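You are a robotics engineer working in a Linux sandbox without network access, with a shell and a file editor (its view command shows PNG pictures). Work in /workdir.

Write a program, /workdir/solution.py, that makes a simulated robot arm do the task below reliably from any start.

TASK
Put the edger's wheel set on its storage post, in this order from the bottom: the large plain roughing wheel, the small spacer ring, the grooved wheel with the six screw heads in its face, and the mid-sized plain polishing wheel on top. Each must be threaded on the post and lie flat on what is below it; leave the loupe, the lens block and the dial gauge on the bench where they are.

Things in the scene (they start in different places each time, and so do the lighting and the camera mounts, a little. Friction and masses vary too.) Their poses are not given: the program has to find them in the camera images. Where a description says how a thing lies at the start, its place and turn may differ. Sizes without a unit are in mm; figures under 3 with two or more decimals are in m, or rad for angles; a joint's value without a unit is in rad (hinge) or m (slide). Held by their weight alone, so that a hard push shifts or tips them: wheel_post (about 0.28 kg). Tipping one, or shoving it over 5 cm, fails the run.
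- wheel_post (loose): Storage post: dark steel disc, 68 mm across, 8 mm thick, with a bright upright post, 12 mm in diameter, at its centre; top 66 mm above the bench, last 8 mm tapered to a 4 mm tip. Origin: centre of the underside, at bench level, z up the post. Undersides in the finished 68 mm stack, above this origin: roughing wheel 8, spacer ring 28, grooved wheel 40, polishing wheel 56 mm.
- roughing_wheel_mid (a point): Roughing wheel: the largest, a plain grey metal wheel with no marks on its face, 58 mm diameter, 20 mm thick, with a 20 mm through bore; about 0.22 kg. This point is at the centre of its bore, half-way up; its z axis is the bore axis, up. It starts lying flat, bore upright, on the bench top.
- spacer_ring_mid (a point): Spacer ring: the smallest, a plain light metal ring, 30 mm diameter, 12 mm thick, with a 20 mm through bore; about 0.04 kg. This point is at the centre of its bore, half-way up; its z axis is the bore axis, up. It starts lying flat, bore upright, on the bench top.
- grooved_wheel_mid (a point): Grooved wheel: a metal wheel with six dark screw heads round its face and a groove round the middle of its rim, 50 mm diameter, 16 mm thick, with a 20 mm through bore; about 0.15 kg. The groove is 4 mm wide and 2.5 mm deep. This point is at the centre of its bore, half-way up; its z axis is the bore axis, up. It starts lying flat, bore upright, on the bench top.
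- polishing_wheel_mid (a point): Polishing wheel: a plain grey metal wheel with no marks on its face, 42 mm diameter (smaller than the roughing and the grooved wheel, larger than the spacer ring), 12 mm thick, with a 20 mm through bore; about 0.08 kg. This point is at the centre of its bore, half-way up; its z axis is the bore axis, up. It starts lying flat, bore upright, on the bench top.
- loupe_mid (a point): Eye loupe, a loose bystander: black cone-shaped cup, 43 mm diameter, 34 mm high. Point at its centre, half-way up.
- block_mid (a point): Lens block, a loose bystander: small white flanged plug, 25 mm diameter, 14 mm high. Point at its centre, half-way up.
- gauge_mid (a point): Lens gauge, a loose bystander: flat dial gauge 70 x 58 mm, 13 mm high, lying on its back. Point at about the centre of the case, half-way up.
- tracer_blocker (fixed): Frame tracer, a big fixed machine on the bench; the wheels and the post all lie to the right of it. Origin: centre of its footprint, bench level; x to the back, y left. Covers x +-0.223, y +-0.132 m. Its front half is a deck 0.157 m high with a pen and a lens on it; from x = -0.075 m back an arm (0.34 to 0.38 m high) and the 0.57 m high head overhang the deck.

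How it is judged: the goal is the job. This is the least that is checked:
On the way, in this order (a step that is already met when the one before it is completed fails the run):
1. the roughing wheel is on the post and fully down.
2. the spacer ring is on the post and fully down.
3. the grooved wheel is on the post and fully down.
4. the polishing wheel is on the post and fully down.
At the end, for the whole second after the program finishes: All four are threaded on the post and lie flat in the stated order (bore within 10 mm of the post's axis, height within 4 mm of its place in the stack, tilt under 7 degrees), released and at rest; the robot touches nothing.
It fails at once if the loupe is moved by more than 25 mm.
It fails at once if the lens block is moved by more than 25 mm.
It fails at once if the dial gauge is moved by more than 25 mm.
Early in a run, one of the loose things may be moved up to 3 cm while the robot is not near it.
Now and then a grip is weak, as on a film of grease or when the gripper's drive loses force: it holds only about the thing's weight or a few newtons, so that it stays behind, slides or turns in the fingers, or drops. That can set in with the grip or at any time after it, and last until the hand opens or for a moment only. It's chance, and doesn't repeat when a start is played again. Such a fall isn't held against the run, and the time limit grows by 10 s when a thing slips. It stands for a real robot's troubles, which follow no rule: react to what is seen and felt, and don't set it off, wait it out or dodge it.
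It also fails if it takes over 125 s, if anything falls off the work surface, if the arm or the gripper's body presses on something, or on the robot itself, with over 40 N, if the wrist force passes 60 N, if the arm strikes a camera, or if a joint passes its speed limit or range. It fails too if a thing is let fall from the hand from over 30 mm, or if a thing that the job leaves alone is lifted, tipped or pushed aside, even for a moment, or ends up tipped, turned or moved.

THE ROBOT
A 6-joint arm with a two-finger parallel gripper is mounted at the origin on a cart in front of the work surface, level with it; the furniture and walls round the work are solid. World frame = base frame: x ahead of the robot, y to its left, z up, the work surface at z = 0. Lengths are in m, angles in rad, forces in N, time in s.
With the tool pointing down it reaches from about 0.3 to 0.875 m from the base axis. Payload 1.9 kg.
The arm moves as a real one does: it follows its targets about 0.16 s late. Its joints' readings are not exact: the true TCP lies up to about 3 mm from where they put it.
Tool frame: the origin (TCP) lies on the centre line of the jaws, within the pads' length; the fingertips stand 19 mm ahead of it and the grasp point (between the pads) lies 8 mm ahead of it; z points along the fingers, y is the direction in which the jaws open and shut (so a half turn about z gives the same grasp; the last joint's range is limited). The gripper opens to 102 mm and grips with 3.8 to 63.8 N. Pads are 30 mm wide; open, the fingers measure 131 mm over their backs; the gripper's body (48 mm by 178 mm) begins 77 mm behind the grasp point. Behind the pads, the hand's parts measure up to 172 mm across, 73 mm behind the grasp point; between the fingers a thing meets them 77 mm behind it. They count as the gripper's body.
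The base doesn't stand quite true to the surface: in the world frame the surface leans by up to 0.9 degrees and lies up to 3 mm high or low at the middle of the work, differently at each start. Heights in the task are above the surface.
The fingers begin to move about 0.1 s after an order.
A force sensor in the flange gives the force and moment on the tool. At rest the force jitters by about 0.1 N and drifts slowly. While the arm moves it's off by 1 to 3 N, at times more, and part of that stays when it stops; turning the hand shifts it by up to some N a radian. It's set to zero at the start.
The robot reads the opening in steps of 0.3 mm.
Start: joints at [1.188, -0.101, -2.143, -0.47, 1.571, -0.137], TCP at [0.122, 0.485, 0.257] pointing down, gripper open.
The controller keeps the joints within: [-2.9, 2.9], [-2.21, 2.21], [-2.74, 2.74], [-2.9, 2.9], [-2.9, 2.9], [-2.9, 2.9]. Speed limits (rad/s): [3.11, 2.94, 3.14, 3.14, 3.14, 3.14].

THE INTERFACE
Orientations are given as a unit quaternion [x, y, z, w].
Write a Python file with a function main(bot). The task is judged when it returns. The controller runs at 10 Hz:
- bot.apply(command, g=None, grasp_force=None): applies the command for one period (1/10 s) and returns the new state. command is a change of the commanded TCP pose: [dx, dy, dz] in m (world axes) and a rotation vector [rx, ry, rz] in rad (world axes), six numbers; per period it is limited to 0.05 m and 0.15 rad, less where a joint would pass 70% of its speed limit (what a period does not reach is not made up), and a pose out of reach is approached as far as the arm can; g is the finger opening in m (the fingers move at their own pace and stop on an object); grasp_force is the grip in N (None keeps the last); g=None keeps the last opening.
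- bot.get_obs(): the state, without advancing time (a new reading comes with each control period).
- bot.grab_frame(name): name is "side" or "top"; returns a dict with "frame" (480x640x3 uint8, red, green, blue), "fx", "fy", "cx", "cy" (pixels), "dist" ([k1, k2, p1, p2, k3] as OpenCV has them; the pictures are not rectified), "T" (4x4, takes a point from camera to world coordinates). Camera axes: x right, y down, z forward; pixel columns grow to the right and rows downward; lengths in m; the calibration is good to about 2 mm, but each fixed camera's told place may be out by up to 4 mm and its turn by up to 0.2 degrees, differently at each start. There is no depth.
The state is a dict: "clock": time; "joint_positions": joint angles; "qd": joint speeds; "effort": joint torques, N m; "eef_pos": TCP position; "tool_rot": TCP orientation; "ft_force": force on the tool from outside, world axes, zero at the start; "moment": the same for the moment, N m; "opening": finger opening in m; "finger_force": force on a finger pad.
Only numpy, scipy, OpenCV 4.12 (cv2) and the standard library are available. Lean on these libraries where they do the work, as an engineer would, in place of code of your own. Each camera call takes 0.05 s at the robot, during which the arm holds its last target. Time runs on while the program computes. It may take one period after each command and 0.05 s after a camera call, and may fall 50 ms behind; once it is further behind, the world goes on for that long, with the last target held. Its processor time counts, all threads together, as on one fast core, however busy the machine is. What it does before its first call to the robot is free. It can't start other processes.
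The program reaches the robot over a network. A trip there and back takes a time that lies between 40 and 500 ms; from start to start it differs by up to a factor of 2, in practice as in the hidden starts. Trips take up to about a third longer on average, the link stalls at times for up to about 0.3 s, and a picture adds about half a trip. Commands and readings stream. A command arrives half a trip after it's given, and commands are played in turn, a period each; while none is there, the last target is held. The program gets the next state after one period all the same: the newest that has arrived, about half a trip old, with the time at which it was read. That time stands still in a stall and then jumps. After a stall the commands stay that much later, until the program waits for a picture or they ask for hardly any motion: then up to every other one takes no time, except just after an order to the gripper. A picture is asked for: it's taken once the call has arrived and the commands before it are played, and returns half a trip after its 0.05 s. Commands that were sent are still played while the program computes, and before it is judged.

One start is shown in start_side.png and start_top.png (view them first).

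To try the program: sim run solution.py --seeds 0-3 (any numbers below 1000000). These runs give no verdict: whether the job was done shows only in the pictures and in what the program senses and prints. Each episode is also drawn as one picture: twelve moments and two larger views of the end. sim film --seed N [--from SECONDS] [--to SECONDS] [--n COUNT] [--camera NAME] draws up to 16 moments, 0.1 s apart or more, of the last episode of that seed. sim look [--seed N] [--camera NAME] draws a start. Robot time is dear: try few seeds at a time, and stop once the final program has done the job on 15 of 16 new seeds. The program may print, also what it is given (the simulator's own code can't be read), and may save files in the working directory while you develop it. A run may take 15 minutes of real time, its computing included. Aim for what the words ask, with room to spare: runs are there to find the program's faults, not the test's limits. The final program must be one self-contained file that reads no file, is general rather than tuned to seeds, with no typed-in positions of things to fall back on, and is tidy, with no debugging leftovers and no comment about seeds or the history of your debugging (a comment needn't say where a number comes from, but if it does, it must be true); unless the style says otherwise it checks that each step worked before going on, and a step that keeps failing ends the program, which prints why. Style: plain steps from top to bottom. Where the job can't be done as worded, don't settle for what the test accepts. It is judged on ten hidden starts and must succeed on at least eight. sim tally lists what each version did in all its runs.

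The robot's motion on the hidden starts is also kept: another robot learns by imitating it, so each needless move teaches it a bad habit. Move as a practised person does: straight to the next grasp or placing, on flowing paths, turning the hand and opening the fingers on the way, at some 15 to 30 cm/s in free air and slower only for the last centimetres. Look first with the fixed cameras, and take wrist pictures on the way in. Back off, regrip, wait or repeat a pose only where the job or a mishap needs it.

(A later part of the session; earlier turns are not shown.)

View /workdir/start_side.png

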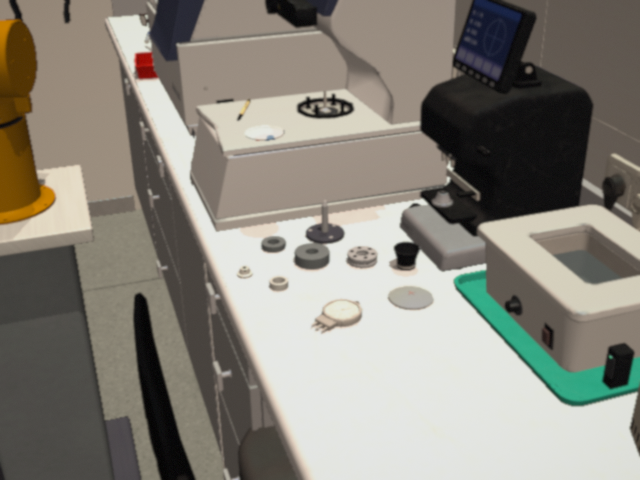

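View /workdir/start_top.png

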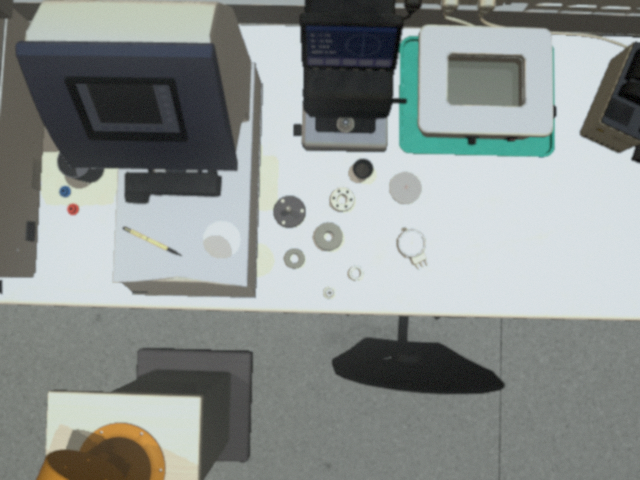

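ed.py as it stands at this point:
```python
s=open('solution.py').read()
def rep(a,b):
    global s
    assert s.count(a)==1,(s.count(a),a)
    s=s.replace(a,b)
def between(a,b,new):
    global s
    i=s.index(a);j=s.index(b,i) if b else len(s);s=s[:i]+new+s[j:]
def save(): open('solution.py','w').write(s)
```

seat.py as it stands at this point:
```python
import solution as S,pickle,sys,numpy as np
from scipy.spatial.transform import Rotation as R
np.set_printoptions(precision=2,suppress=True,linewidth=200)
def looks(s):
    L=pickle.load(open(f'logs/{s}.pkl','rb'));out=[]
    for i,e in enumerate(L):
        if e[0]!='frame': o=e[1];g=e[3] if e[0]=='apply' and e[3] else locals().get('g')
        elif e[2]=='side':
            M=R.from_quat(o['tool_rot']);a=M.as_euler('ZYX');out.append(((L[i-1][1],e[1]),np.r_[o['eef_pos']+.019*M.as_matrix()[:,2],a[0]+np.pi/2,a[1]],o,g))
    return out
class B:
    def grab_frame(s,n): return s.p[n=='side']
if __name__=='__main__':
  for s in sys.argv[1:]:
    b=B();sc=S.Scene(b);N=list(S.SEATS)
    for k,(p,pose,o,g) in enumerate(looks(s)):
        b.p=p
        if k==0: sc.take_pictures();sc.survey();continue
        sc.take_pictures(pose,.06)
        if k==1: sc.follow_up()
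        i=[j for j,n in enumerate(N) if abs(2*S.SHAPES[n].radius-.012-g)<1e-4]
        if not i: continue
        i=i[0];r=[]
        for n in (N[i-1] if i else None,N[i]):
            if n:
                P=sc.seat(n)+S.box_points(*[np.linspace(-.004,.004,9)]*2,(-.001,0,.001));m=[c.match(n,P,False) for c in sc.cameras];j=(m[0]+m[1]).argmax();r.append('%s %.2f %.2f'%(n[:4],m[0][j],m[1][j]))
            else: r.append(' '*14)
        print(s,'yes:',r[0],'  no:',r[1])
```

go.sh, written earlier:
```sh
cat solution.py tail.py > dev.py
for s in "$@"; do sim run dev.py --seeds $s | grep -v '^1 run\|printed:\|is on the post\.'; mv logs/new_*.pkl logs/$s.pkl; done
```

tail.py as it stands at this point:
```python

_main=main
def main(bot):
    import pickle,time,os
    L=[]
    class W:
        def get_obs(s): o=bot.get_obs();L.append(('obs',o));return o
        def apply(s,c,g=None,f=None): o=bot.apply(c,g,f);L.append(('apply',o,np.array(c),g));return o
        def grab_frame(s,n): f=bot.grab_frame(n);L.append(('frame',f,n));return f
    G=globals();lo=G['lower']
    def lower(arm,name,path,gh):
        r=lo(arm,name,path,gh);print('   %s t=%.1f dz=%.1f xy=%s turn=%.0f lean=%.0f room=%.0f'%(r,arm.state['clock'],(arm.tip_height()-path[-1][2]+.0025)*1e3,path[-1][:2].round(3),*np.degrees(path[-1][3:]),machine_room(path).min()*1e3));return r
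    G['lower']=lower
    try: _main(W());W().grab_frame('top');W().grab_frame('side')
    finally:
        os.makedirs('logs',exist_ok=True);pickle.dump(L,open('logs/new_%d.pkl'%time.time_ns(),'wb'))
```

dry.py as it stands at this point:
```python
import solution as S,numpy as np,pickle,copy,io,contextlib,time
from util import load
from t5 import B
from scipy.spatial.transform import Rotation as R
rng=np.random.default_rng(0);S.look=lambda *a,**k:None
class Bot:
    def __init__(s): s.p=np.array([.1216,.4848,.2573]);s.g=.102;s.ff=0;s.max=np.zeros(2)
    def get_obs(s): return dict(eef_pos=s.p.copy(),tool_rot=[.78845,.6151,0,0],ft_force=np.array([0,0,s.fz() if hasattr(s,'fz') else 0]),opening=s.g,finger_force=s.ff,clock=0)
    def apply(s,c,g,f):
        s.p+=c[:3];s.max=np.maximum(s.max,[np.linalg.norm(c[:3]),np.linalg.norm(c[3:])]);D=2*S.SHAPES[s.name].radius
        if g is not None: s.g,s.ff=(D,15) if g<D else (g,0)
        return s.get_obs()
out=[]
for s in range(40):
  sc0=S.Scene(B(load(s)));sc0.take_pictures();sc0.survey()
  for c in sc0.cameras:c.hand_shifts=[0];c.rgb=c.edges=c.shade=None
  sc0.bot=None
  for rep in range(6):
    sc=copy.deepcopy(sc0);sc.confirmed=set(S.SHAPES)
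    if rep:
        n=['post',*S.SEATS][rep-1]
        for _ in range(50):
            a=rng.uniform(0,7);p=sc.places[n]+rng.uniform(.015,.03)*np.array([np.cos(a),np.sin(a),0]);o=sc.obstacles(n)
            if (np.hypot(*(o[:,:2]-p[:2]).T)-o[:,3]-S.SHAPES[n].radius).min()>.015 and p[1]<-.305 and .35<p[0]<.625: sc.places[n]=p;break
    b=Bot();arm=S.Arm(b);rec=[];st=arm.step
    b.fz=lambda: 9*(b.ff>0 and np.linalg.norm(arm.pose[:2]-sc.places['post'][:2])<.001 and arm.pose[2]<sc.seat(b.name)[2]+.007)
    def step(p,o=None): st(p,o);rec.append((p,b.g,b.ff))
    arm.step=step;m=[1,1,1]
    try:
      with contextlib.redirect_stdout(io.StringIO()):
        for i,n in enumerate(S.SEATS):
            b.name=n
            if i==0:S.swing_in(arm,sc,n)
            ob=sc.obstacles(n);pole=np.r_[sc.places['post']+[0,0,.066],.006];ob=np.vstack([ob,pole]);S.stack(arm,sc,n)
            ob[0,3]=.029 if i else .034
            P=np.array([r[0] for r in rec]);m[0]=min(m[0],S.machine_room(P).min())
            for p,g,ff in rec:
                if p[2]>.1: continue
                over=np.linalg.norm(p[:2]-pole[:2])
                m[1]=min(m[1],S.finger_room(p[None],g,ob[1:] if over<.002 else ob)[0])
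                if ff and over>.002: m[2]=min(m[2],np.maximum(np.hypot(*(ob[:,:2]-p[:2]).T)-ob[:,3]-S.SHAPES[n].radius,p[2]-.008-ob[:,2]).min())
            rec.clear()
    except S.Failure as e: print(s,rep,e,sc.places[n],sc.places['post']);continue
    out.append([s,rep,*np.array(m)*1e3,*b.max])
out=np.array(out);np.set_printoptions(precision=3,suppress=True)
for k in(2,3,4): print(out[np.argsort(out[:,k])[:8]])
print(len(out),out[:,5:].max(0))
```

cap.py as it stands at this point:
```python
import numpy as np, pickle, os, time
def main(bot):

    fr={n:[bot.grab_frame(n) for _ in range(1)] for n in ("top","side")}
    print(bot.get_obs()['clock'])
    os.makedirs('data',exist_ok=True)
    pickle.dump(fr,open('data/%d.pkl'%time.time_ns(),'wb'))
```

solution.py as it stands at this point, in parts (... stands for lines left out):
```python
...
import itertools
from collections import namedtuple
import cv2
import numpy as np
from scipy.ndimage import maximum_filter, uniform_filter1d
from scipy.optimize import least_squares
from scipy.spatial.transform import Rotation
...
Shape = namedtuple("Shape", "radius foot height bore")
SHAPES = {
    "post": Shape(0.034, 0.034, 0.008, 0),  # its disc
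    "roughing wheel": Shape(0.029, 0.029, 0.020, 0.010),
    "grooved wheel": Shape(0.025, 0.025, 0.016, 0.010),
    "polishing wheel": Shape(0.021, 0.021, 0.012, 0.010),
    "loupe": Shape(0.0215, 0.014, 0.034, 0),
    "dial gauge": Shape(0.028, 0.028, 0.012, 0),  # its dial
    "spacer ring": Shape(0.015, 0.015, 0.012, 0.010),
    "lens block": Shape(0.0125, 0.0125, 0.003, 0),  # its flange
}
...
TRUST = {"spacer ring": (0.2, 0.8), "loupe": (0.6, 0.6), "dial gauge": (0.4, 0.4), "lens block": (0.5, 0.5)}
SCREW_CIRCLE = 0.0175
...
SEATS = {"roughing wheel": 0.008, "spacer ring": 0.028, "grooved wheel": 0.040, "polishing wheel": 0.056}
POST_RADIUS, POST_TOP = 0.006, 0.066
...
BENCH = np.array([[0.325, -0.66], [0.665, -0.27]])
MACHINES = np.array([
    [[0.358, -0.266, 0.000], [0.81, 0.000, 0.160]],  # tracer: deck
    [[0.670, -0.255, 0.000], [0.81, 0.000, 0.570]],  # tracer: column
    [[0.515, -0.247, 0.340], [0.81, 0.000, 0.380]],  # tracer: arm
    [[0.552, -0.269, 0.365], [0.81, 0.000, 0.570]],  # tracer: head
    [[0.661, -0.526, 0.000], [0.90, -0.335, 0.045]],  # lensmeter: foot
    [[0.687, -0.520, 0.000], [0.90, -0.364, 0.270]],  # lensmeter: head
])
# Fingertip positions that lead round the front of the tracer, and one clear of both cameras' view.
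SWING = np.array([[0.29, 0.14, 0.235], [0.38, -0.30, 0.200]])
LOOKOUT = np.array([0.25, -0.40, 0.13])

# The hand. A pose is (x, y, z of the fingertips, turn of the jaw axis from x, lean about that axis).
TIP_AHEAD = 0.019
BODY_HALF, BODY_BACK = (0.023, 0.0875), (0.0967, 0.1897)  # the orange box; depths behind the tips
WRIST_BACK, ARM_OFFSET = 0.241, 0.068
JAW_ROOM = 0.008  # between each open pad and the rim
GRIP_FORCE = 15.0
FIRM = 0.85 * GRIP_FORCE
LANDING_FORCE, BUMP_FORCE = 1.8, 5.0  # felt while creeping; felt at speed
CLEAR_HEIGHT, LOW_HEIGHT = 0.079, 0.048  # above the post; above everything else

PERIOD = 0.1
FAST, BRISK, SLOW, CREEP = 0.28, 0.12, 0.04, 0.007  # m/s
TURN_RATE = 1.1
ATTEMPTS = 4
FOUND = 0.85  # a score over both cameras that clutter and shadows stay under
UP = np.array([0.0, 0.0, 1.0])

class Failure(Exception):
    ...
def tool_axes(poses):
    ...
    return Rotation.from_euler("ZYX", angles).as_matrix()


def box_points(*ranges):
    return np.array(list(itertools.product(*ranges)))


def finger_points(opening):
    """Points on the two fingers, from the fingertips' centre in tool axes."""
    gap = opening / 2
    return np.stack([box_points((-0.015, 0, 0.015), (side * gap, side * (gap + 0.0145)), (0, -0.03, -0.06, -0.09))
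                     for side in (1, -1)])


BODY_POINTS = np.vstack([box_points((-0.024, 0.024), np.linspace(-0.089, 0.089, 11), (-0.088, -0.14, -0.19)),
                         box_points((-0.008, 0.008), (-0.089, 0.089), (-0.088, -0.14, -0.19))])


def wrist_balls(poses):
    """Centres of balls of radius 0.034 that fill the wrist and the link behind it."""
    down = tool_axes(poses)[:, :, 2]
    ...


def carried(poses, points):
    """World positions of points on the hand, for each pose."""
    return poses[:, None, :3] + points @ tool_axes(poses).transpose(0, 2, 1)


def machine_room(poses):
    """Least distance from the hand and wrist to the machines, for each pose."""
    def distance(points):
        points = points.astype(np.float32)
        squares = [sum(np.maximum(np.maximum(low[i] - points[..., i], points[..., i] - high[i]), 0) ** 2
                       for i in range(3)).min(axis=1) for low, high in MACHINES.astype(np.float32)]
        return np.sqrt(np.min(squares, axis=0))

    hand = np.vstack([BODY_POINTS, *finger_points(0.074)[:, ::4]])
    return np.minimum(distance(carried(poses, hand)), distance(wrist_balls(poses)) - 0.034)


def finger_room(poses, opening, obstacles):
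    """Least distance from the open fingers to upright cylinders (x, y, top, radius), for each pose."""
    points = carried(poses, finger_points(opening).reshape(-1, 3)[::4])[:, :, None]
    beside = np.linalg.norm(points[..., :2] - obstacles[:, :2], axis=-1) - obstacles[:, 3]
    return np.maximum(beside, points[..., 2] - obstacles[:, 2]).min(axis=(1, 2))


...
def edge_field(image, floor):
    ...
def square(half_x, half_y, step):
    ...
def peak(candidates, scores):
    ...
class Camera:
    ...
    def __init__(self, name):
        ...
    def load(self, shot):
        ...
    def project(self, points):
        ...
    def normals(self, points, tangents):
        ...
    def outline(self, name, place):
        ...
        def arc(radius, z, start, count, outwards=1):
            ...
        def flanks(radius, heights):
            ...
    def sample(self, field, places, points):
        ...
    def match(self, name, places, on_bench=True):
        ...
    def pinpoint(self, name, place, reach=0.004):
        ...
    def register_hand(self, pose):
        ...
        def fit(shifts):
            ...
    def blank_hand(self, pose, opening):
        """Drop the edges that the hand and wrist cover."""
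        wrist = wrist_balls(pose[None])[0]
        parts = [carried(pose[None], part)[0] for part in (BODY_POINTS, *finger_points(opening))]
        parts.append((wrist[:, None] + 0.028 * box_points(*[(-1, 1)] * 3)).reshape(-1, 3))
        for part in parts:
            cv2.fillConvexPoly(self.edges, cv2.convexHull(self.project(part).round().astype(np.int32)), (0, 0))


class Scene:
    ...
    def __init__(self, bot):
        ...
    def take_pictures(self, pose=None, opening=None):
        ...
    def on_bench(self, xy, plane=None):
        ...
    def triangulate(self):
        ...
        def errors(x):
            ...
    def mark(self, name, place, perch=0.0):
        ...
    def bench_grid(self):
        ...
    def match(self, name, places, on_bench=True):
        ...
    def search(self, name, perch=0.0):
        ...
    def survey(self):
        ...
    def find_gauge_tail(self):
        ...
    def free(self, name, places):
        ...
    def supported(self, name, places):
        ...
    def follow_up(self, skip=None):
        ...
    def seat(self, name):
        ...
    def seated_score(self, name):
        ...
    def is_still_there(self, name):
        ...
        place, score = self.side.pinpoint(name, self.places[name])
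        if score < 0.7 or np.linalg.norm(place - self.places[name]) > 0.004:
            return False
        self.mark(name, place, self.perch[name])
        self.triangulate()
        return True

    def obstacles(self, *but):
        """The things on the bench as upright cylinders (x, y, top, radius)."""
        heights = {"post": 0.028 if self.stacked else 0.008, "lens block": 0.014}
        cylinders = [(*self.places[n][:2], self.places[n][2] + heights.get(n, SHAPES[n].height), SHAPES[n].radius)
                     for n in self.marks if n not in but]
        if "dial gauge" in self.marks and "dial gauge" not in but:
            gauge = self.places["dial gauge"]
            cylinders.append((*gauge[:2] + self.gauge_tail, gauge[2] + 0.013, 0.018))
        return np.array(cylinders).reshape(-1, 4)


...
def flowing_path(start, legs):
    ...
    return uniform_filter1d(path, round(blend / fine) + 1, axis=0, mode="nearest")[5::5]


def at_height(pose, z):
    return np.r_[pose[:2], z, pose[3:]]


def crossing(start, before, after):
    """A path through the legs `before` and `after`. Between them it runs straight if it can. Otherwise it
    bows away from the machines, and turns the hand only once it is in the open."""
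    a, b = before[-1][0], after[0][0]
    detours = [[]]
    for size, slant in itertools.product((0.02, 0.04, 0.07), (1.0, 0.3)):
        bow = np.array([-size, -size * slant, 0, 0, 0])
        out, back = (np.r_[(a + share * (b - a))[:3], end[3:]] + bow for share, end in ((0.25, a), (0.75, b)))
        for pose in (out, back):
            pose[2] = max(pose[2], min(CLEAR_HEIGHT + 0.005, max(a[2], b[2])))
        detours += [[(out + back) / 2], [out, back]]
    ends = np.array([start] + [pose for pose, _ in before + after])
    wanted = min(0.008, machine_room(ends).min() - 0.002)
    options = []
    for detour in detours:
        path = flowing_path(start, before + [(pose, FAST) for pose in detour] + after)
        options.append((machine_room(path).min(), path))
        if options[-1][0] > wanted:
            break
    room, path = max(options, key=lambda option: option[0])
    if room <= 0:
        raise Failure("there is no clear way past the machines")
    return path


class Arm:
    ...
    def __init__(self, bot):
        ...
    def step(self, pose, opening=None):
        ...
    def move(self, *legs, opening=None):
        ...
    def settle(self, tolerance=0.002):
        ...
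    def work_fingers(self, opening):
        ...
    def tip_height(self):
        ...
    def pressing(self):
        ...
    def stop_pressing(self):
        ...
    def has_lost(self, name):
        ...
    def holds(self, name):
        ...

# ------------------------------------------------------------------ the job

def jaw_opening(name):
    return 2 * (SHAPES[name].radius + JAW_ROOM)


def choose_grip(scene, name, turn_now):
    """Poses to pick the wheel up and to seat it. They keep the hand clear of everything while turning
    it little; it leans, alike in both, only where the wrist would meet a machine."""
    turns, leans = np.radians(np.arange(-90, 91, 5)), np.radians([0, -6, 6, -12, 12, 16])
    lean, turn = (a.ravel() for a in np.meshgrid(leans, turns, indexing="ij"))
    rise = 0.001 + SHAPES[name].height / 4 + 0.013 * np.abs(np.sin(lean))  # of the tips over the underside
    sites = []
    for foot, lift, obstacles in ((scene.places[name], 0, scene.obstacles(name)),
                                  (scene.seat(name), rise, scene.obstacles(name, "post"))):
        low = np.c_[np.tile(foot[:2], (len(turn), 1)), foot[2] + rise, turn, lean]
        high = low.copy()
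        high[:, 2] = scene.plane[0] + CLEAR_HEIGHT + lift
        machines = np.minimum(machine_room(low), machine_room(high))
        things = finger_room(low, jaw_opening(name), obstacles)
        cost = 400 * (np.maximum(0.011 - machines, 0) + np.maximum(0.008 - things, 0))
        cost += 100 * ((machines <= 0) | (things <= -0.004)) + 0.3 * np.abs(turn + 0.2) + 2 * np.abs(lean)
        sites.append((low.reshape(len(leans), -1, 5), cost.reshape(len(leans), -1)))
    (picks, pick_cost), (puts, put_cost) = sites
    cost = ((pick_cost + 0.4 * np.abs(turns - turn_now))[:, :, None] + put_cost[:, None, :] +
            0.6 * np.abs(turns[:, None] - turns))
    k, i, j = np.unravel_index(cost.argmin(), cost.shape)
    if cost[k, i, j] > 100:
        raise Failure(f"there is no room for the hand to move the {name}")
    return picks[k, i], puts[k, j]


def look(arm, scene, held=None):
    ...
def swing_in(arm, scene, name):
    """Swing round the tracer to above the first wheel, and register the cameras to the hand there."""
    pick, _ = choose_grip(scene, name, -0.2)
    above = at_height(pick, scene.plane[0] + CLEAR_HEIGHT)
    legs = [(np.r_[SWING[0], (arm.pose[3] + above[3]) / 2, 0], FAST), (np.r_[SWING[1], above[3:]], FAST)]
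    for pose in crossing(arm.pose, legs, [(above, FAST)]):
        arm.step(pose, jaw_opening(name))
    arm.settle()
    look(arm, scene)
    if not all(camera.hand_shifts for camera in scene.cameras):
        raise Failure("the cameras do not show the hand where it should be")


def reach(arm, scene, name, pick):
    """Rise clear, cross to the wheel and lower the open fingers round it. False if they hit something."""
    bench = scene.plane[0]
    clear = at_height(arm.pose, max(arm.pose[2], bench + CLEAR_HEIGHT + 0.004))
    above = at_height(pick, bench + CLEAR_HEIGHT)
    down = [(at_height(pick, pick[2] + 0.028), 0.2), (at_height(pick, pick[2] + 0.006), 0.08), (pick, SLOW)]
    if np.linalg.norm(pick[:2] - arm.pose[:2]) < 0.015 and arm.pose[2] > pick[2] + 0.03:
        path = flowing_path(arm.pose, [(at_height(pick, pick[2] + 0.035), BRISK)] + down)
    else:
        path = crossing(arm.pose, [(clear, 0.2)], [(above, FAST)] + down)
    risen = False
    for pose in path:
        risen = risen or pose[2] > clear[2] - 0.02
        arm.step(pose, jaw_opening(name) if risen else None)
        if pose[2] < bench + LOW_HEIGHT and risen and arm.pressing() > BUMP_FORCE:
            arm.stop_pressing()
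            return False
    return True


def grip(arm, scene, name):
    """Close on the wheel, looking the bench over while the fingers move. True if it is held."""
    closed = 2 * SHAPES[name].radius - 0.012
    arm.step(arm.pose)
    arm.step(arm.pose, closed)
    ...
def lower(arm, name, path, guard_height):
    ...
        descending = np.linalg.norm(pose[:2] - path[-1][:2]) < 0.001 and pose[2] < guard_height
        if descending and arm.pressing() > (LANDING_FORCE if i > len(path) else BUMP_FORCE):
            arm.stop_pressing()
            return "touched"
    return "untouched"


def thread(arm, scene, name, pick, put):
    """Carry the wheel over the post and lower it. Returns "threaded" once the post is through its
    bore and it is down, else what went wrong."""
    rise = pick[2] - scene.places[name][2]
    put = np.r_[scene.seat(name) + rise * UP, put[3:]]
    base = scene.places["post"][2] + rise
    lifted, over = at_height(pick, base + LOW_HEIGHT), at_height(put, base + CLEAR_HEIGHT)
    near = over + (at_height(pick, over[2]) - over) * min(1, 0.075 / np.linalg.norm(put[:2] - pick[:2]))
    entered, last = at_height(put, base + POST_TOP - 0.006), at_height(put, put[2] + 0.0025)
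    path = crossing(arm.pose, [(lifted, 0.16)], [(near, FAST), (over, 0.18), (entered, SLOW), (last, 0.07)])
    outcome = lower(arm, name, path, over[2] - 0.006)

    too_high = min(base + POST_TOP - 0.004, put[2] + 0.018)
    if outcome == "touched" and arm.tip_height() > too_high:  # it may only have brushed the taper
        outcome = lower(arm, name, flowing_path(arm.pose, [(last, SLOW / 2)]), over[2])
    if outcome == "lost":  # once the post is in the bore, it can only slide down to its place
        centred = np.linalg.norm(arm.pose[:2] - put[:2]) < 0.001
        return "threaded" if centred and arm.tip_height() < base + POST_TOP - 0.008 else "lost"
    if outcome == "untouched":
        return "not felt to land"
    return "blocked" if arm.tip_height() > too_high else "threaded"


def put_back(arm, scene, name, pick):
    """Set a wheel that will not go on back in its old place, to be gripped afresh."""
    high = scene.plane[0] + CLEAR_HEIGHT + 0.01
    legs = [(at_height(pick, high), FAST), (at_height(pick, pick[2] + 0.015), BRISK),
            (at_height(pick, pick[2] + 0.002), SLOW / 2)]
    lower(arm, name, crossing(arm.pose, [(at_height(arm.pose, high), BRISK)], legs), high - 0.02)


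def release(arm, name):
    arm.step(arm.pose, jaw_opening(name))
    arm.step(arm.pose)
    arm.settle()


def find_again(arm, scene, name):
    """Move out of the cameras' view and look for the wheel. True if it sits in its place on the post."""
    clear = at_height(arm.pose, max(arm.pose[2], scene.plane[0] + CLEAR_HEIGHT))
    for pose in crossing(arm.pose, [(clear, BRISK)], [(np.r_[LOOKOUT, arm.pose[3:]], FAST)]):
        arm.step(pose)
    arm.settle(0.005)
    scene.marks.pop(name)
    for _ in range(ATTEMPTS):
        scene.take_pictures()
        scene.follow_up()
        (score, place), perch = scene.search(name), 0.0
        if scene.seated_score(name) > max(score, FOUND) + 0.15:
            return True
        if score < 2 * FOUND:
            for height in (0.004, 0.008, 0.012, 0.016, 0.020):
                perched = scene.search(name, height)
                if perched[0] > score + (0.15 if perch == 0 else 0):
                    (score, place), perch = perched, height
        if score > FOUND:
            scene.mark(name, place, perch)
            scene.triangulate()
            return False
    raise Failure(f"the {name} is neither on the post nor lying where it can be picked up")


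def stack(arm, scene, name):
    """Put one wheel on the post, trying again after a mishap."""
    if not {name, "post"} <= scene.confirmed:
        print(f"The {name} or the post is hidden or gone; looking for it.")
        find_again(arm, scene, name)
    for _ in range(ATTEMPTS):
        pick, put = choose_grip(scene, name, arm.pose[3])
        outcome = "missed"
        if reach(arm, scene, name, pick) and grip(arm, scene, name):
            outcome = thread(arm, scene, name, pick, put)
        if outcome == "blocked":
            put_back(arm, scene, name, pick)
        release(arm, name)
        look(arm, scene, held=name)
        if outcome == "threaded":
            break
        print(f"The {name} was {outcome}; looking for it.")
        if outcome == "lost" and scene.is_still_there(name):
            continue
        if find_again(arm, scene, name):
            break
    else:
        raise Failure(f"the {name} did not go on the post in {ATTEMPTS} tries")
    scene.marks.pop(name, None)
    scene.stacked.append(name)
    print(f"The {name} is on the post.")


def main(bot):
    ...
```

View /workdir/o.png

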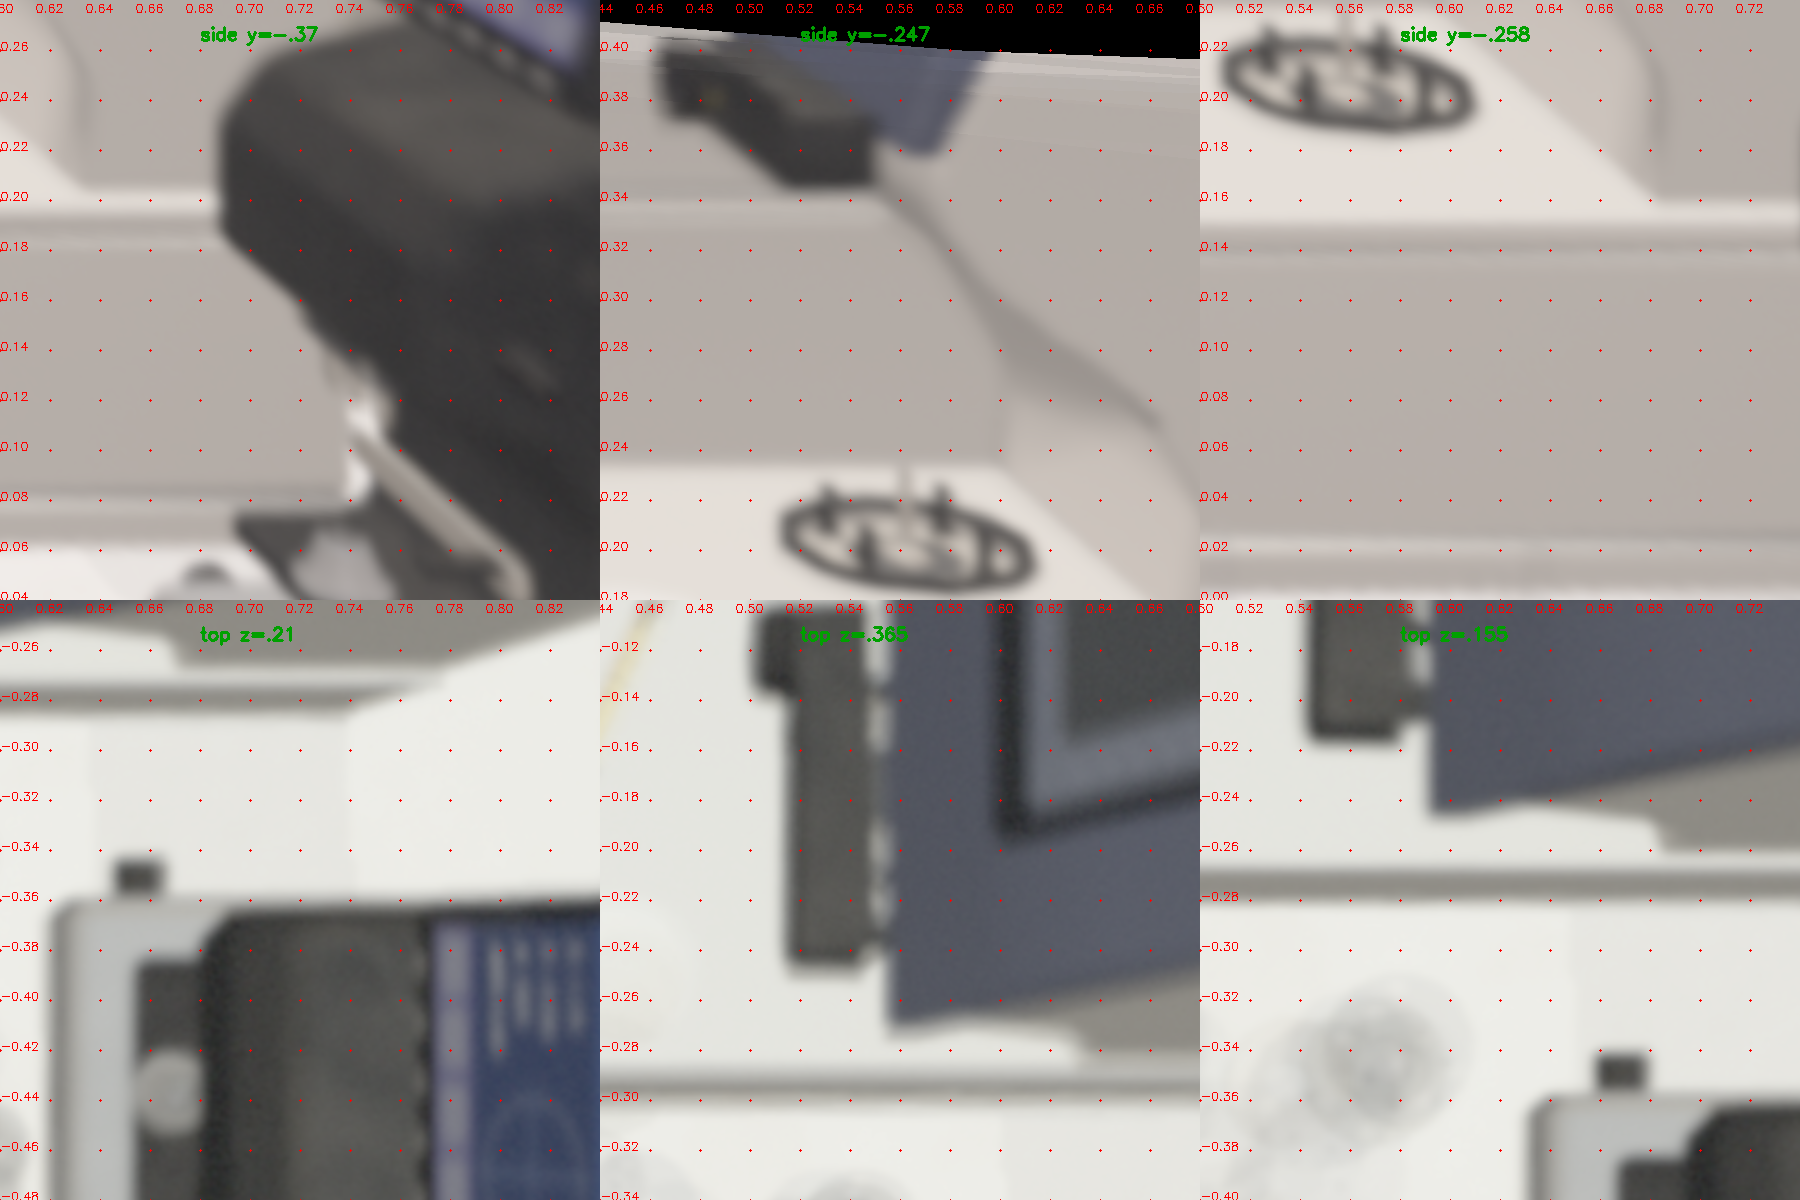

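```bash
cd /workdir; python3 - <<'E'
from ed import *
between("    [[0.358,","])\n# Fingertip",'''    [[0.358, -0.267, 0.000], [0.81, 0.000, 0.158]],  # tracer: deck
    [[0.670, -0.260, 0.000], [0.81, 0.000, 0.570]],  # tracer: column
    [[0.512, -0.249, 0.342], [0.81, 0.000, 0.380]],  # tracer: arm
    [[0.554, -0.271, 0.365], [0.81, 0.000, 0.570]],  # tracer: head
    [[0.661, -0.526, 0.000], [0.90, -0.335, 0.045]],  # lensmeter: foot
    [[0.680, -0.520, 0.000], [0.90, -0.363, 0.270]],  # lensmeter: head
''')
rep("def machine_room(poses):","def machine_room(poses, machines):")
rep("in MACHINES.astype","in machines.astype")
between("def finger_points","BODY_POINTS =",'''def finger_points(opening, length):
    """Points on each finger's last stretch, from the fingertips' centre in tool axes."""
    gap = opening / 2
    return [box_points((-0.015, 0, 0.015), (side * gap, side * (gap + 0.0145)), (0, -length)) for side in (1, -1)]


''')
rep("*finger_points(0.074)[:, ::4]]","*finger_points(0.074, 0.03)]")
rep("finger_points(opening).reshape(-1, 3)[::4]","np.vstack(finger_points(opening, 0.03))")
rep("*finger_points(opening))]","*finger_points(opening, 0.09))]")
rep("def crossing(start, before, after):","def crossing(machines, start, before, after):")
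rep("machine_room(ends)","machine_room(ends, machines)")
rep("machine_room(path)","machine_room(path, machines)")
rep('''    def obstacles(''','''    def machines(self):
        """The machines' boxes, leaning with the bench they stand on."""
        low, high = MACHINES[:, 0], MACHINES[:, 1]
        height = np.where(low[:, 2] > 0, low[:, 2], np.minimum(high[:, 2], 0.2))
        shift = np.c_[-np.outer(height, self.plane[1:]), self.on_bench(low[:, :2])[:, 2]]
        return MACHINES + shift[:, None]

    def obstacles(''')
between("def choose_grip","def look(",'''def approach_height(scene, name):
    """How high the fingertips come in over a wheel: above the post if that is near."""
    near = np.linalg.norm(scene.places[name][:2] - scene.places["post"][:2]) < POST_BERTH + 0.04
    return scene.places[name][2] + (CLEAR_HEIGHT if near else LOW_HEIGHT)


def choose_grip(scene, name, turn_now):
    """Poses to pick the wheel up and to seat it. They keep the hand clear of everything while turning
    it little; it leans, alike in both, only where it would otherwise meet a machine."""
    turns, leans = np.radians(np.arange(-90, 91, 6)), np.radians([0, -8, 8, 14, 20, 26])
    lean, turn = (a.ravel() for a in np.meshgrid(leans, turns, indexing="ij"))
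    # From the wheel's underside to the fingertips. A leaning pad takes the rim nearer its low corner.
    aside = 0.015 * np.sin(lean)
    rise = 0.001 + SHAPES[name].height / 4 + 0.014 * np.abs(np.sin(lean))
    offset = np.c_[-aside * np.sin(turn), aside * np.cos(turn), rise]
    machines, sites = scene.machines(), []
    for foot, top, obstacles in (
            (scene.places[name], approach_height(scene, name), scene.obstacles(name)),
            (scene.seat(name), scene.places["post"][2] + CLEAR_HEIGHT + rise, scene.obstacles(name, "post"))):
        low = np.c_[foot + offset, turn, lean]
        high = low.copy()
        high[:, 2] = top
        room = np.minimum(machine_room(low, machines), machine_room(high, machines))
        gap = finger_room(low, jaw_opening(name), obstacles)
        cost = 400 * (np.maximum(0.011 - room, 0) + np.maximum(0.008 - gap, 0))
        cost += 100 * ((room <= 0) | (gap <= -0.004)) + 0.3 * np.abs(turn + 0.2) + 2 * np.abs(lean)
        sites.append((low.reshape(len(leans), -1, 5), cost.reshape(len(leans), -1)))
    (picks, pick_cost), (puts, put_cost) = sites
    cost = ((pick_cost + 0.4 * np.abs(turns - turn_now))[:, :, None] + put_cost[:, None, :] +
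            0.6 * np.abs(turns[:, None] - turns))
    k, i, j = np.unravel_index(cost.argmin(), cost.shape)
    if cost[k, i, j] > 100:
        raise Failure(f"there is no room for the hand to move the {name}")
    return picks[k, i], puts[k, j]


''')
rep("CLEAR_HEIGHT, LOW_HEIGHT = 0.079, 0.048  # above the post; above everything else\n","CLEAR_HEIGHT, LOW_HEIGHT = 0.079, 0.048  # above the post; above everything else\nPOST_BERTH = 0.08  # within this distance of the post the hand keeps above it\n")
between("    above = at_height(pick, scene.plane[0] + CLEAR_HEIGHT)","    legs = [(np.r_[SWING",'''    stops = at_height(pick, scene.plane[0] + CLEAR_HEIGHT) - np.outer(np.arange(0, 0.08, 0.01), [1, 0.6, 0, 0, 0])
    above = stops[np.argmax(np.minimum(machine_room(stops, scene.machines()), 0.015))]
''')
rep("crossing(arm.pose, legs,","crossing(scene.machines(), arm.pose, legs,")
between('    bench = scene.plane[0]\n    clear',"def grip(",'''    down = [(at_height(pick, pick[2] + 0.028), 0.2), (at_height(pick, pick[2] + 0.006), 0.08), (pick, SLOW)]
    if np.linalg.norm(pick[:2] - arm.pose[:2]) < 0.015 and arm.pose[2] > pick[2] + 0.035:
        clear, path = arm.pose, flowing_path(arm.pose, [(at_height(pick, pick[2] + 0.033), BRISK)] + down)
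    else:
        clear = at_height(arm.pose, max(arm.pose[2], scene.places["post"][2] + CLEAR_HEIGHT + 0.003))
        line = np.linspace(clear[:2], pick[:2], 40)
        by_post = line[np.linalg.norm(line - scene.places["post"][:2], axis=1) < POST_BERTH]
        up = [(clear, 0.2)] + [(np.r_[xy, clear[2:]], FAST) for xy in by_post[-1:]]
        path = crossing(scene.machines(), arm.pose, up, [(at_height(pick, approach_height(scene, name)), FAST)] + down)
    risen = False
    for pose in path:
        risen = risen or pose[2] > clear[2] - 0.02
        arm.step(pose, jaw_opening(name) if risen else None)
        if risen and pose[2] < pick[2] + 0.03 and arm.pressing() > BUMP_FORCE:
            arm.stop_pressing()
            return False
    return True


''')
rep("def thread(arm, scene, name, pick, put):","def thread(arm, scene, name, pick, put):")
between("    rise = pick[2] - scene.places[name][2]","    entered,",'''    base = put[2] - SEATS[name]  # the fingertips' height with the wheel's underside at bench level
    lifted = at_height(pick, max(approach_height(scene, name), base + LOW_HEIGHT))
    over = at_height(put, base + CLEAR_HEIGHT)
    way = pick[:2] - put[:2]
    near = over + np.r_[way * min(1, POST_BERTH / np.linalg.norm(way)), 0, 0, 0]
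''')
rep("    path = crossing(arm.pose, [(lifted, 0.16)], [(near, FAST), (over, 0.18), (entered, SLOW), (last, 0.07)])\n",
"    path = crossing(scene.machines(), arm.pose, [(lifted, 0.16)],\n                    [(near, FAST), (over, 0.18), (entered, SLOW), (last, 0.07)])\n")
rep("    lower(arm, name, crossing(arm.pose, [(at_height(arm.pose, high), BRISK)], legs), high - 0.02)","    path = crossing(scene.machines(), arm.pose, [(at_height(arm.pose, high), BRISK)], legs)\n    lower(arm, name, path, high - 0.02)")
rep("crossing(arm.pose, [(clear, BRISK)]","crossing(scene.machines(), arm.pose, [(clear, BRISK)]")
rep('''        if reach(arm, scene, name, pick) and grip(arm, scene, name):
            outcome = thread(arm, scene, name, pick, put)
''','''        put[:3] -= scene.seat(name)
        if reach(arm, scene, name, pick) and grip(arm, scene, name):
            put[:3] += scene.seat(name)  # the post as last seen
            outcome = thread(arm, scene, name, pick, put)
''')
save()
import re
t=open('dry.py').read().replace("S.machine_room(P)","S.machine_room(P,sc.machines())").replace("sc.places['post'][:2])<.001 and arm.pose[2]<sc.seat(b.name)[2]+.007","sc.places['post'][:2])<.008 and arm.pose[2]<sc.seat(b.name)[2]+.007+.014*abs(np.sin(arm.pose[4]))").replace("over<.002","over<.008").replace("over>.002","over>.009").replace("*b.max])","*b.max,np.degrees(ml),nst/10])").replace("m=[1,1,1]","m=[1,1,1];ml=0;nst=0").replace("            rec.clear()","            ml=max(ml,abs(P[:,4]).max());nst+=len(P);rec.clear()")
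t+="print(np.unique(out[:,7].round(),return_counts=True),np.percentile(out[:,8],[5,50,95,100]))\n"
open('dry.py','w').write(t)
t=open('tail.py').read().replace("machine_room(path)","machine_room(path,MACHINES)");open('tail.py','w').write(t)
E
python3 dry.py; python3 - <<'E'
import solution as S,numpy as np
print(S.tool_axes(np.array([0,0,0,0,.4])).round(2))
E
```

```text
14 1 there is no clear way past the machines [ 5.98266208e-01 -3.24619230e-01 -4.83916639e-04] [ 0.525103   -0.3446611  -0.00082395]
21 0 there is no clear way past the machines [ 0.60554449 -0.33909286 -0.00250705] [ 0.51720793 -0.33044404 -0.00139349]
21 2 there is no clear way past the machines [ 0.60554449 -0.33909286 -0.00250705] [ 0.51720793 -0.33044404 -0.00139349]
21 3 there is no clear way past the machines [ 0.60554449 -0.33909286 -0.00250705] [ 0.51720793 -0.33044404 -0.00139349]
21 4 there is no clear way past the machines [ 0.59314384 -0.31565661 -0.00250705] [ 0.51720793 -0.33044404 -0.00139349]
21 5 there is no clear way past the machines [ 0.60554449 -0.33909286 -0.00250705] [ 0.51720793 -0.33044404 -0.00139349]
[[ 2.     3.     0.306  7.874 14.088  0.029  0.11  26.    23.4  ]
 [ 2.     0.     0.306 10.035 14.01   0.029  0.11  26.    23.6  ]
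 [ 2.     2.     0.306  9.701 14.01   0.028  0.11  26.    23.7  ]
 [ 2.     4.     0.306  8.496 14.01   0.029  0.11  26.    23.4  ]
 [ 2.     5.     0.306 10.035 14.01   0.029  0.11  26.    23.5  ]
 [19.     5.     0.666  7.394  7.742  0.028  0.11  20.    23.1  ]
 [ 0.     3.     3.752  8.461  7.619  0.028  0.11   8.    24.2  ]
 [ 0.     2.     3.752  8.461  7.453  0.028  0.11   8.    24.5  ]]
[[22.     5.    17.007  1.062  7.068  0.028  0.11   0.    24.5  ]
 [34.     3.    18.967  4.334  7.624  0.028  0.11   0.    23.9  ]
 [23.     2.     6.551  5.051  6.956  0.028  0.11  20.    24.4  ]
 [24.     1.    18.829  5.586  8.063  0.028  0.11  14.    23.1  ]
 [23.     3.    10.125  6.237  6.956  0.028  0.11   8.    24.5  ]
 [23.     1.    10.125  6.304  7.439  0.028  0.11   8.    23.   ]
 [15.     1.     7.465  6.494  7.123  0.028  0.11  14.    23.1  ]
 [23.     4.    10.125  6.657  6.956  0.028  0.11   8.    23.9  ]]
[[ 6.     5.    20.339  7.686  6.815  0.028  0.11   0.    22.8  ]
 [33.     1.    21.141  7.399  6.819  0.028  0.11   0.    23.7  ]
 [26.     4.    14.329  9.     6.877  0.028  0.11   0.    23.9  ]
 [11.     1.    29.201  7.686  6.906  0.028  0.11   0.    23.5  ]
 [25.     2.     8.798  9.     6.923  0.028  0.11   0.    23.2  ]
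 [25.     0.     8.798  9.     6.923  0.028  0.11   0.    23.2  ]
 [25.     5.    10.171  9.     6.923  0.028  0.11   0.    23.2  ]
 [25.     4.     8.798  9.     6.923  0.028  0.11   0.    23.1  ]]
234 [ 0.029  0.11  26.    25.1  ]
(array([ 0.,  8., 14., 20., 26.]), array([189,  28,   3,   4,  10])) [22.6 23.2 24.4 25.1]
[[ 0.   -1.   -0.  ]
 [-0.92 -0.    0.39]
 [-0.39  0.   -0.92]]
```

```bash
cd /workdir; cat > dbg.py <<'E'
import solution as S,numpy as np,sys
oc=S.crossing
def cr(m,st,b,a):
    try: p=oc(m,st,b,a);r=S.machine_room(p,m)
    except S.Failure: p=None
    if p is None or r.min()<.004:
        E=np.array([st]+[x for x,_ in b+a]);print(np.c_[E[:,:3]*1e3,np.degrees(E[:,3:]),S.machine_room(E,m)*1e3].round(),len(b),'FAIL' if p is None else (p[r.argmin()]*[1e3,1e3,1e3,57.3,57.3]).round())
    return oc(m,st,b,a)
S.crossing=cr;np.set_printoptions(suppress=True)
exec(open('dry.py').read().replace('in range(40)','in (21,2,0,19)').replace('in range(6)','in range(1)').split('out=np.array(out)')[0])
E
python3 dbg.py
```

```text
21 0 there is no clear way past the machines [ 0.60554449 -0.33909286 -0.00250705] [ 0.51720793 -0.33044404 -0.00139349]
```

```bash
cd /workdir; sed -i 's/57.3\]).round())/57.3]).round(),file=sys.stderr)/' dbg.py; python3 dbg.py
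```

```text
21 0 there is no clear way past the machines [ 0.60554449 -0.33909286 -0.00250705] [ 0.51720793 -0.33044404 -0.00139349]
[[ 517. -330.   34.  -12.    0.   21.]
 [ 517. -330.   81.  -12.    0.   23.]
 [ 595. -335.   81.  -12.    0.   -2.]
 [ 609. -336.   76.  -48.   20.   11.]
 [ 609. -336.   35.  -48.   20.    7.]
 [ 609. -336.   13.  -48.   20.    7.]
 [ 609. -336.    7.  -48.   20.    7.]] 2 FAIL
[[ 473. -442.   10.  -18.   26.  123.]
 [ 473. -442.   60.  -18.   26.  128.]
 [ 554. -375.   91.  -48.   26.   56.]
 [ 615. -324.   91.  -48.   26.    8.]
 [ 615. -324.   72.  -48.   26.    4.]
 [ 615. -324.   23.  -48.   26.    0.]] 1 [ 615. -324.   65.  -48.   26.]
[[ 615. -324.   20.  -48.   26.    0.]
 [ 615. -324.   82.  -48.   26.    8.]
 [ 533. -345.   82.  -48.   26.   26.]
 [ 518. -349.   78.  -36.   26.   39.]
 [ 518. -349.   38.  -36.   26.   39.]
 [ 518. -349.   16.  -36.   26.   39.]
 [ 518. -349.   10.  -36.   26.   39.]] 2 [ 615. -324.   23.  -48.   26.]
[[ 518. -349.   10.  -36.   26.   39.]
 [ 518. -349.   78.  -36.   26.   39.]
 [ 537. -344.   89.  -36.   26.   34.]
 [ 614. -323.   89.  -36.   26.    3.]
 [ 614. -323.   70.  -36.   26.    3.]
 [ 614. -323.   41.  -36.   26.    3.]] 1 [ 614. -323.   79.  -36.   26.]
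[[ 614. -323.   41.  -36.   26.    3.]
 [ 614. -323.   82.  -36.   26.    3.]
 [ 572. -398.   82.  -36.   26.   46.]
 [ 559. -420.   78.  -36.   26.   59.]
 [ 559. -420.   38.  -36.   26.   52.]
 [ 559. -420.   16.  -36.   26.   52.]
 [ 559. -420.   10.  -36.   26.   52.]] 2 [ 614. -323.   44.  -36.   26.]
[[ 608. -339.    7.   36.    8.    9.]
 [ 608. -339.   54.   36.    8.    5.]
 [ 546. -424.   85.   36.    8.   33.]
 [ 498. -488.   85.   36.    8.   81.]
 [ 498. -488.   66.   36.    8.   81.]
 [ 498. -488.   49.   36.    8.   81.]] 1 [ 575. -384.   71.   36.    8.]
```

```bash
cd /workdir; python3 - <<'E'
from ed import *
rep('''    [[0.680, -0.520, 0.000], [0.90, -0.363, 0.270]],  # lensmeter: head
''','''    [[0.680, -0.520, 0.000], [0.90, -0.374, 0.270]],  # lensmeter: head, its corner rounded off
    [[0.689, -0.520, 0.000], [0.90, -0.363, 0.270]],
''')
rep("[0, -8, 8, 14, 20, 26]","[0, -8, 8, 14, 20, 26, 32]")
rep("POST_BERTH = 0.08  # within this distance of the post the hand keeps above it","POST_BERTH = 0.07  # within this distance of the post the hand keeps above it")
rep('''    def machines(self):''','''    def safe_height(self, xy):
        """The least height at which to travel: above all things, and rising towards the post."""
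        beyond = np.linalg.norm(xy - self.places["post"][:2], axis=-1) - POST_BERTH
        return self.on_bench(xy)[..., 2] + np.clip(CLEAR_HEIGHT - 0.5 * beyond, LOW_HEIGHT, CLEAR_HEIGHT)

    def machines(self):''')
between("def crossing","class Arm",'''def crossing(scene, start, before, after, overhang=0.0):
    """A path through the legs `before` and `after`. Between them it keeps a safe height, also for what
    hangs below the fingertips, and runs straight if it can. Otherwise it bows away from the machines
    and turns the hand only once it is in the open."""
    a, b = before[-1][0], after[0][0]
    routes = [[a, b]]
    for size, slant in itertools.product((0.02, 0.04, 0.07), (1.0, 0.3)):
        bow = np.array([-size, -size * slant, 0, 0, 0])
        out, back = (np.r_[(a + share * (b - a))[:3], end[3:]] + bow for share, end in ((0.25, a), (0.75, b)))
        routes += [[a, (out + back) / 2, b], [a, out, back, b]]
    machines = scene.machines()
    ends = np.array([start] + [pose for pose, _ in before + after])
    wanted = min(0.008, machine_room(ends, machines).min() - 0.002)
    options = []
    for route in routes:
        via = np.vstack([np.linspace(p, q, 10)[1:] for p, q in zip(route, route[1:])])[:-1]
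        via[:, 2] = np.maximum(via[:, 2], scene.safe_height(via[:, :2]) + overhang)
        speeds = np.where(np.linalg.norm(via[:, :2] - b[:2], axis=1) < 0.04, after[0][1], FAST)
        path = flowing_path(start, before + list(zip(via, speeds)) + after)
        options.append((machine_room(path, machines).min(), path))
        if options[-1][0] > wanted:
            break
    room, path = max(options, key=lambda option: option[0])
    if room <= 0:
        raise Failure("there is no clear way past the machines")
    return path


''')
between("def approach_height","def choose_grip","")
between("    for foot, top, obstacles in (","        low = np.c_",'''    for foot, obstacles in ((scene.places[name], scene.obstacles(name)),
                            (scene.seat(name), scene.obstacles(name, "post"))):
''')
rep("high[:, 2] = top","high[:, 2] = scene.safe_height(foot[:2]) + rise")
rep("crossing(scene.machines(), arm.pose, legs,","crossing(scene, arm.pose, legs,")
between("        clear = at_height(arm.pose, max(arm.pose[2], scene.places","    risen = False",'''        clear = at_height(arm.pose, max(arm.pose[2], scene.safe_height(arm.pose[:2]) + 0.003))
        above = at_height(pick, max(scene.safe_height(pick[:2]), pick[2] + 0.033))
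        path = crossing(scene, arm.pose, [(clear, 0.2)], [(above, FAST)] + down)
''')
between("    base = put[2] - SEATS","    outcome = lower",'''    rise = put[2] - scene.seat(name)[2]
    base = scene.places["post"][2] + rise  # the fingertips' height with the wheel at bench level
    lifted, over = (at_height(pose, scene.safe_height(pose[:2]) + rise) for pose in (pick, put))
    entered, last = at_height(put, base + POST_TOP - 0.006), at_height(put, put[2] + 0.0025)
    path = crossing(scene, arm.pose, [(lifted, 0.16)], [(over, 0.16), (entered, SLOW), (last, 0.07)], rise)
''')
between("    high = scene.plane[0] + CLEAR_HEIGHT + 0.01","def release",'''    rise = pick[2] - scene.places[name][2]
    lifted, above = (at_height(pose, scene.safe_height(pose[:2]) + rise) for pose in (arm.pose, pick))
    legs = [(above, BRISK), (at_height(pick, pick[2] + 0.018), BRISK), (at_height(pick, pick[2] + 0.0025), SLOW / 2)]
    lower(arm, name, crossing(scene, arm.pose, [(lifted, BRISK)], legs, rise), above[2] - 0.01)


''')
rep("crossing(scene.machines(), arm.pose, [(clear, BRISK)]","crossing(scene, arm.pose, [(clear, BRISK)]")
rep("    clear = at_height(arm.pose, max(arm.pose[2], scene.plane[0] + CLEAR_HEIGHT))","    clear = at_height(arm.pose, max(arm.pose[2], scene.safe_height(arm.pose[:2]) + 0.003))")
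save()
E
sed -i 's/def cr(m,st,b,a):/def cr(sc,st,b,a,h=0):\n    m=sc.machines()/; s/oc(m,st,b,a)/oc(sc,st,b,a,h)/; s/(21,2,0,19)/(2,)/; s/<.004/<.006/' dbg.py; python3 dry.py; python3 dbg.py; python3 - <<'E'
from seat import *
L=pickle.load(open('logs/2.pkl','rb'));P=[]
for e in L:
    if e[0]=='apply':
        o=e[1];M=R.from_quat(o['tool_rot']);a=M.as_euler('ZYX');P.append(np.r_[o['eef_pos']+.019*M.as_matrix()[:,2],a[0]+np.pi/2,a[1]])
P=np.array(P)
for m in S.MACHINES: print(m[0],S.machine_room(P,m[None]).min()*1e3)
E
```

```text
[[ 2.     3.     0.306  9.445 14.468  0.029  0.11  32.    22.9  ]
 [ 2.     0.     0.306  9.727 14.468  0.029  0.11  32.    23.   ]
 [ 2.     2.     0.306  9.701 15.593  0.028  0.11  32.    23.3  ]
 [ 2.     4.     0.306  8.164 14.415  0.029  0.11  32.    22.9  ]
 [ 2.     5.     0.306  9.727 14.468  0.029  0.11  32.    22.8  ]
 [19.     5.     0.666  7.459  8.239  0.028  0.11  20.    22.6  ]
 [39.     3.     3.503  8.564  8.173  0.028  0.11   0.    22.5  ]
 [19.     1.     3.546  7.646  7.203  0.028  0.11   0.    22.9  ]]
[[22.     5.    12.301  1.062  7.002  0.028  0.11   0.    23.7  ]
 [21.     4.     9.936  3.735  7.321  0.028  0.11  20.    22.5  ]
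 [34.     3.    18.967  4.334  8.034  0.028  0.11   0.    23.1  ]
 [24.     1.    19.344  5.586  8.886  0.028  0.109 14.    22.4  ]
 [33.     4.    21.141  5.967  7.     0.028  0.11   0.    23.   ]
 [26.     0.    13.535  6.084  7.26   0.028  0.109  0.    22.3  ]
 [26.     3.    13.535  6.084  7.26   0.028  0.109  0.    22.3  ]
 [26.     2.    13.535  6.084  7.26   0.028  0.109  0.    22.4  ]]
[[ 9.     1.    10.151  8.316  6.897  0.028  0.11   0.    22.3  ]
 [33.     5.    21.141  8.625  6.937  0.028  0.11   0.    23.2  ]
 [27.     3.    18.5    6.161  6.979  0.028  0.106  0.    22.5  ]
 [33.     2.    17.289  8.625  7.     0.028  0.11   0.    23.2  ]
 [33.     0.    21.141  8.625  7.     0.028  0.11   0.    23.2  ]
 [33.     4.    21.141  5.967  7.     0.028  0.11   0.    23.   ]
 [22.     2.    12.921  8.327  7.002  0.028  0.11   0.    23.4  ]
 [22.     5.    12.301  1.062  7.002  0.028  0.11   0.    23.7  ]]
240 [ 0.029  0.11  32.    23.9  ]
(array([ 0.,  8., 14., 20., 26., 32.]), array([205,  18,   4,   7,   1,   5])) [22.1 22.8 23.6 23.9]
[ 0.36 -0.27  0.  ] 3.4471452
[ 0.67 -0.26  0.  ] 83.947365
[ 0.51 -0.25  0.34] 22.72344
[ 0.55 -0.27  0.36] 39.77832
[ 0.66 -0.53  0.  ] 3.9479136
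[ 0.68 -0.52  0.  ] 0.0
[ 0.69 -0.52  0.  ] 7.967651
[[ 473. -442.   10.  -18.   26.  123.]
 [ 473. -442.   59.  -18.   26.  128.]
 [ 615. -324.   91.  -48.   26.    8.]
 [ 615. -324.   72.  -48.   26.    4.]
 [ 615. -324.   23.  -48.   26.    0.]] 1 [ 615. -324.   63.  -48.   26.]
[[ 615. -324.   20.  -48.   26.    0.]
 [ 615. -324.   82.  -48.   26.    8.]
 [ 519. -349.   67.  -42.   32.   36.]
 [ 519. -349.   39.  -42.   32.   36.]
 [ 519. -349.   17.  -42.   32.   36.]
 [ 519. -349.   11.  -42.   32.   36.]] 1 [ 615. -324.   23.  -48.   26.]
```

```bash
cd /workdir; python3 - <<'E'
from ed import *
rep('''    [[0.661, -0.526, 0.000], [0.90, -0.335, 0.045]],  # lensmeter: foot
''','''    [[0.662, -0.526, 0.000], [0.90, -0.354, 0.045]],  # lensmeter: foot
    [[0.688, -0.354, 0.000], [0.73, -0.333, 0.045]],  # lensmeter: knob
''')
save()
E
python3 dry.py | head -9; python3 dry.py | tail -1;  bash go.sh 2 19 21
```

```text
[[19.     1.     6.164  7.646  7.203  0.028  0.11   0.    23.   ]
 [19.     4.     6.17   7.459  7.557  0.028  0.11   0.    22.7  ]
 [19.     0.     6.298  7.459  7.557  0.028  0.11   0.    22.8  ]
 [19.     2.     6.298  7.459  7.557  0.028  0.11   0.    22.7  ]
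 [19.     3.     6.298  7.404  7.118  0.028  0.11   0.    22.9  ]
 [21.     0.     6.578  8.926  7.321  0.028  0.11  14.    22.7  ]
 [21.     3.     6.578  9.     8.158  0.028  0.11  14.    22.7  ]
 [21.     2.     6.578  8.926  7.321  0.028  0.11  14.    22.7  ]]
[[22.     5.    12.301  1.062  7.002  0.028  0.11   0.    23.7  ]
(array([ 0.,  8., 14., 20., 26., 32.]), array([207,  13,   7,   2,   6,   5])) [22.1 22.7 23.6 23.9]
seed 2: ran (30.67 s, 0.45 s of it while the program computed)
  peaks (forces smoothed over 0.04 s; joint_speed as a share of its limit): {'wrist_N': 7.8, 'joint_speed': 0.32}
    The spacer ring has moved.
       touched t=10.8 dz=0.1 xy=[ 0.61  -0.323] turn=-36 lean=32 room=10
       touched t=16.6 dz=0.2 xy=[ 0.61  -0.323] turn=-36 lean=32 room=10
       touched t=22.1 dz=1.0 xy=[ 0.61  -0.323] turn=-36 lean=32 room=13
       touched t=27.9 dz=0.2 xy=[ 0.61  -0.323] turn=-36 lean=32 room=13
    All four wheels are stacked.
seed 2 drawn, picture: /workdir/pics/film_55_2.png
seed 19: ran (32.67 s, 0.57 s of it while the program computed)
  peaks (forces smoothed over 0.04 s; joint_speed as a share of its limit): {'wrist_N': 8.84, 'joint_speed': 0.31}
    The spacer ring has moved.
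       lost t=7.8 dz=25.7 xy=[ 0.477 -0.451] turn=-12 lean=0 room=46
    The roughing wheel was lost; looking for it.
       touched t=13.0 dz=1.7 xy=[ 0.476 -0.451] turn=-12 lean=0 room=49
       touched t=18.8 dz=2.4 xy=[ 0.476 -0.45 ] turn=-12 lean=0 room=85
       touched t=24.3 dz=0.7 xy=[ 0.476 -0.45 ] turn=-6 lean=0 room=34
       touched t=30.0 dz=0.8 xy=[ 0.476 -0.451] turn=12 lean=0 room=8
    All four wheels are stacked.
seed 19 drawn, picture: /workdir/pics/film_56_19.png
seed 21: ran (29.59 s, 0.27 s of it while the program computed)
  peaks (forces smoothed over 0.04 s; joint_speed as a share of its limit): {'wrist_N': 9.42, 'joint_speed': 0.32}
    The polishing wheel has moved.
       touched t=10.2 dz=0.3 xy=[ 0.513 -0.337] turn=-12 lean=0 room=28
       touched t=15.8 dz=2.1 xy=[ 0.513 -0.337] turn=-12 lean=0 room=28
       touched t=21.3 dz=1.4 xy=[ 0.515 -0.334] turn=-36 lean=14 room=9
       touched t=26.9 dz=0.4 xy=[ 0.513 -0.336] turn=-12 lean=0 room=27
    All four wheels are stacked.
seed 21 drawn, picture: /workdir/pics/film_57_21.png
```

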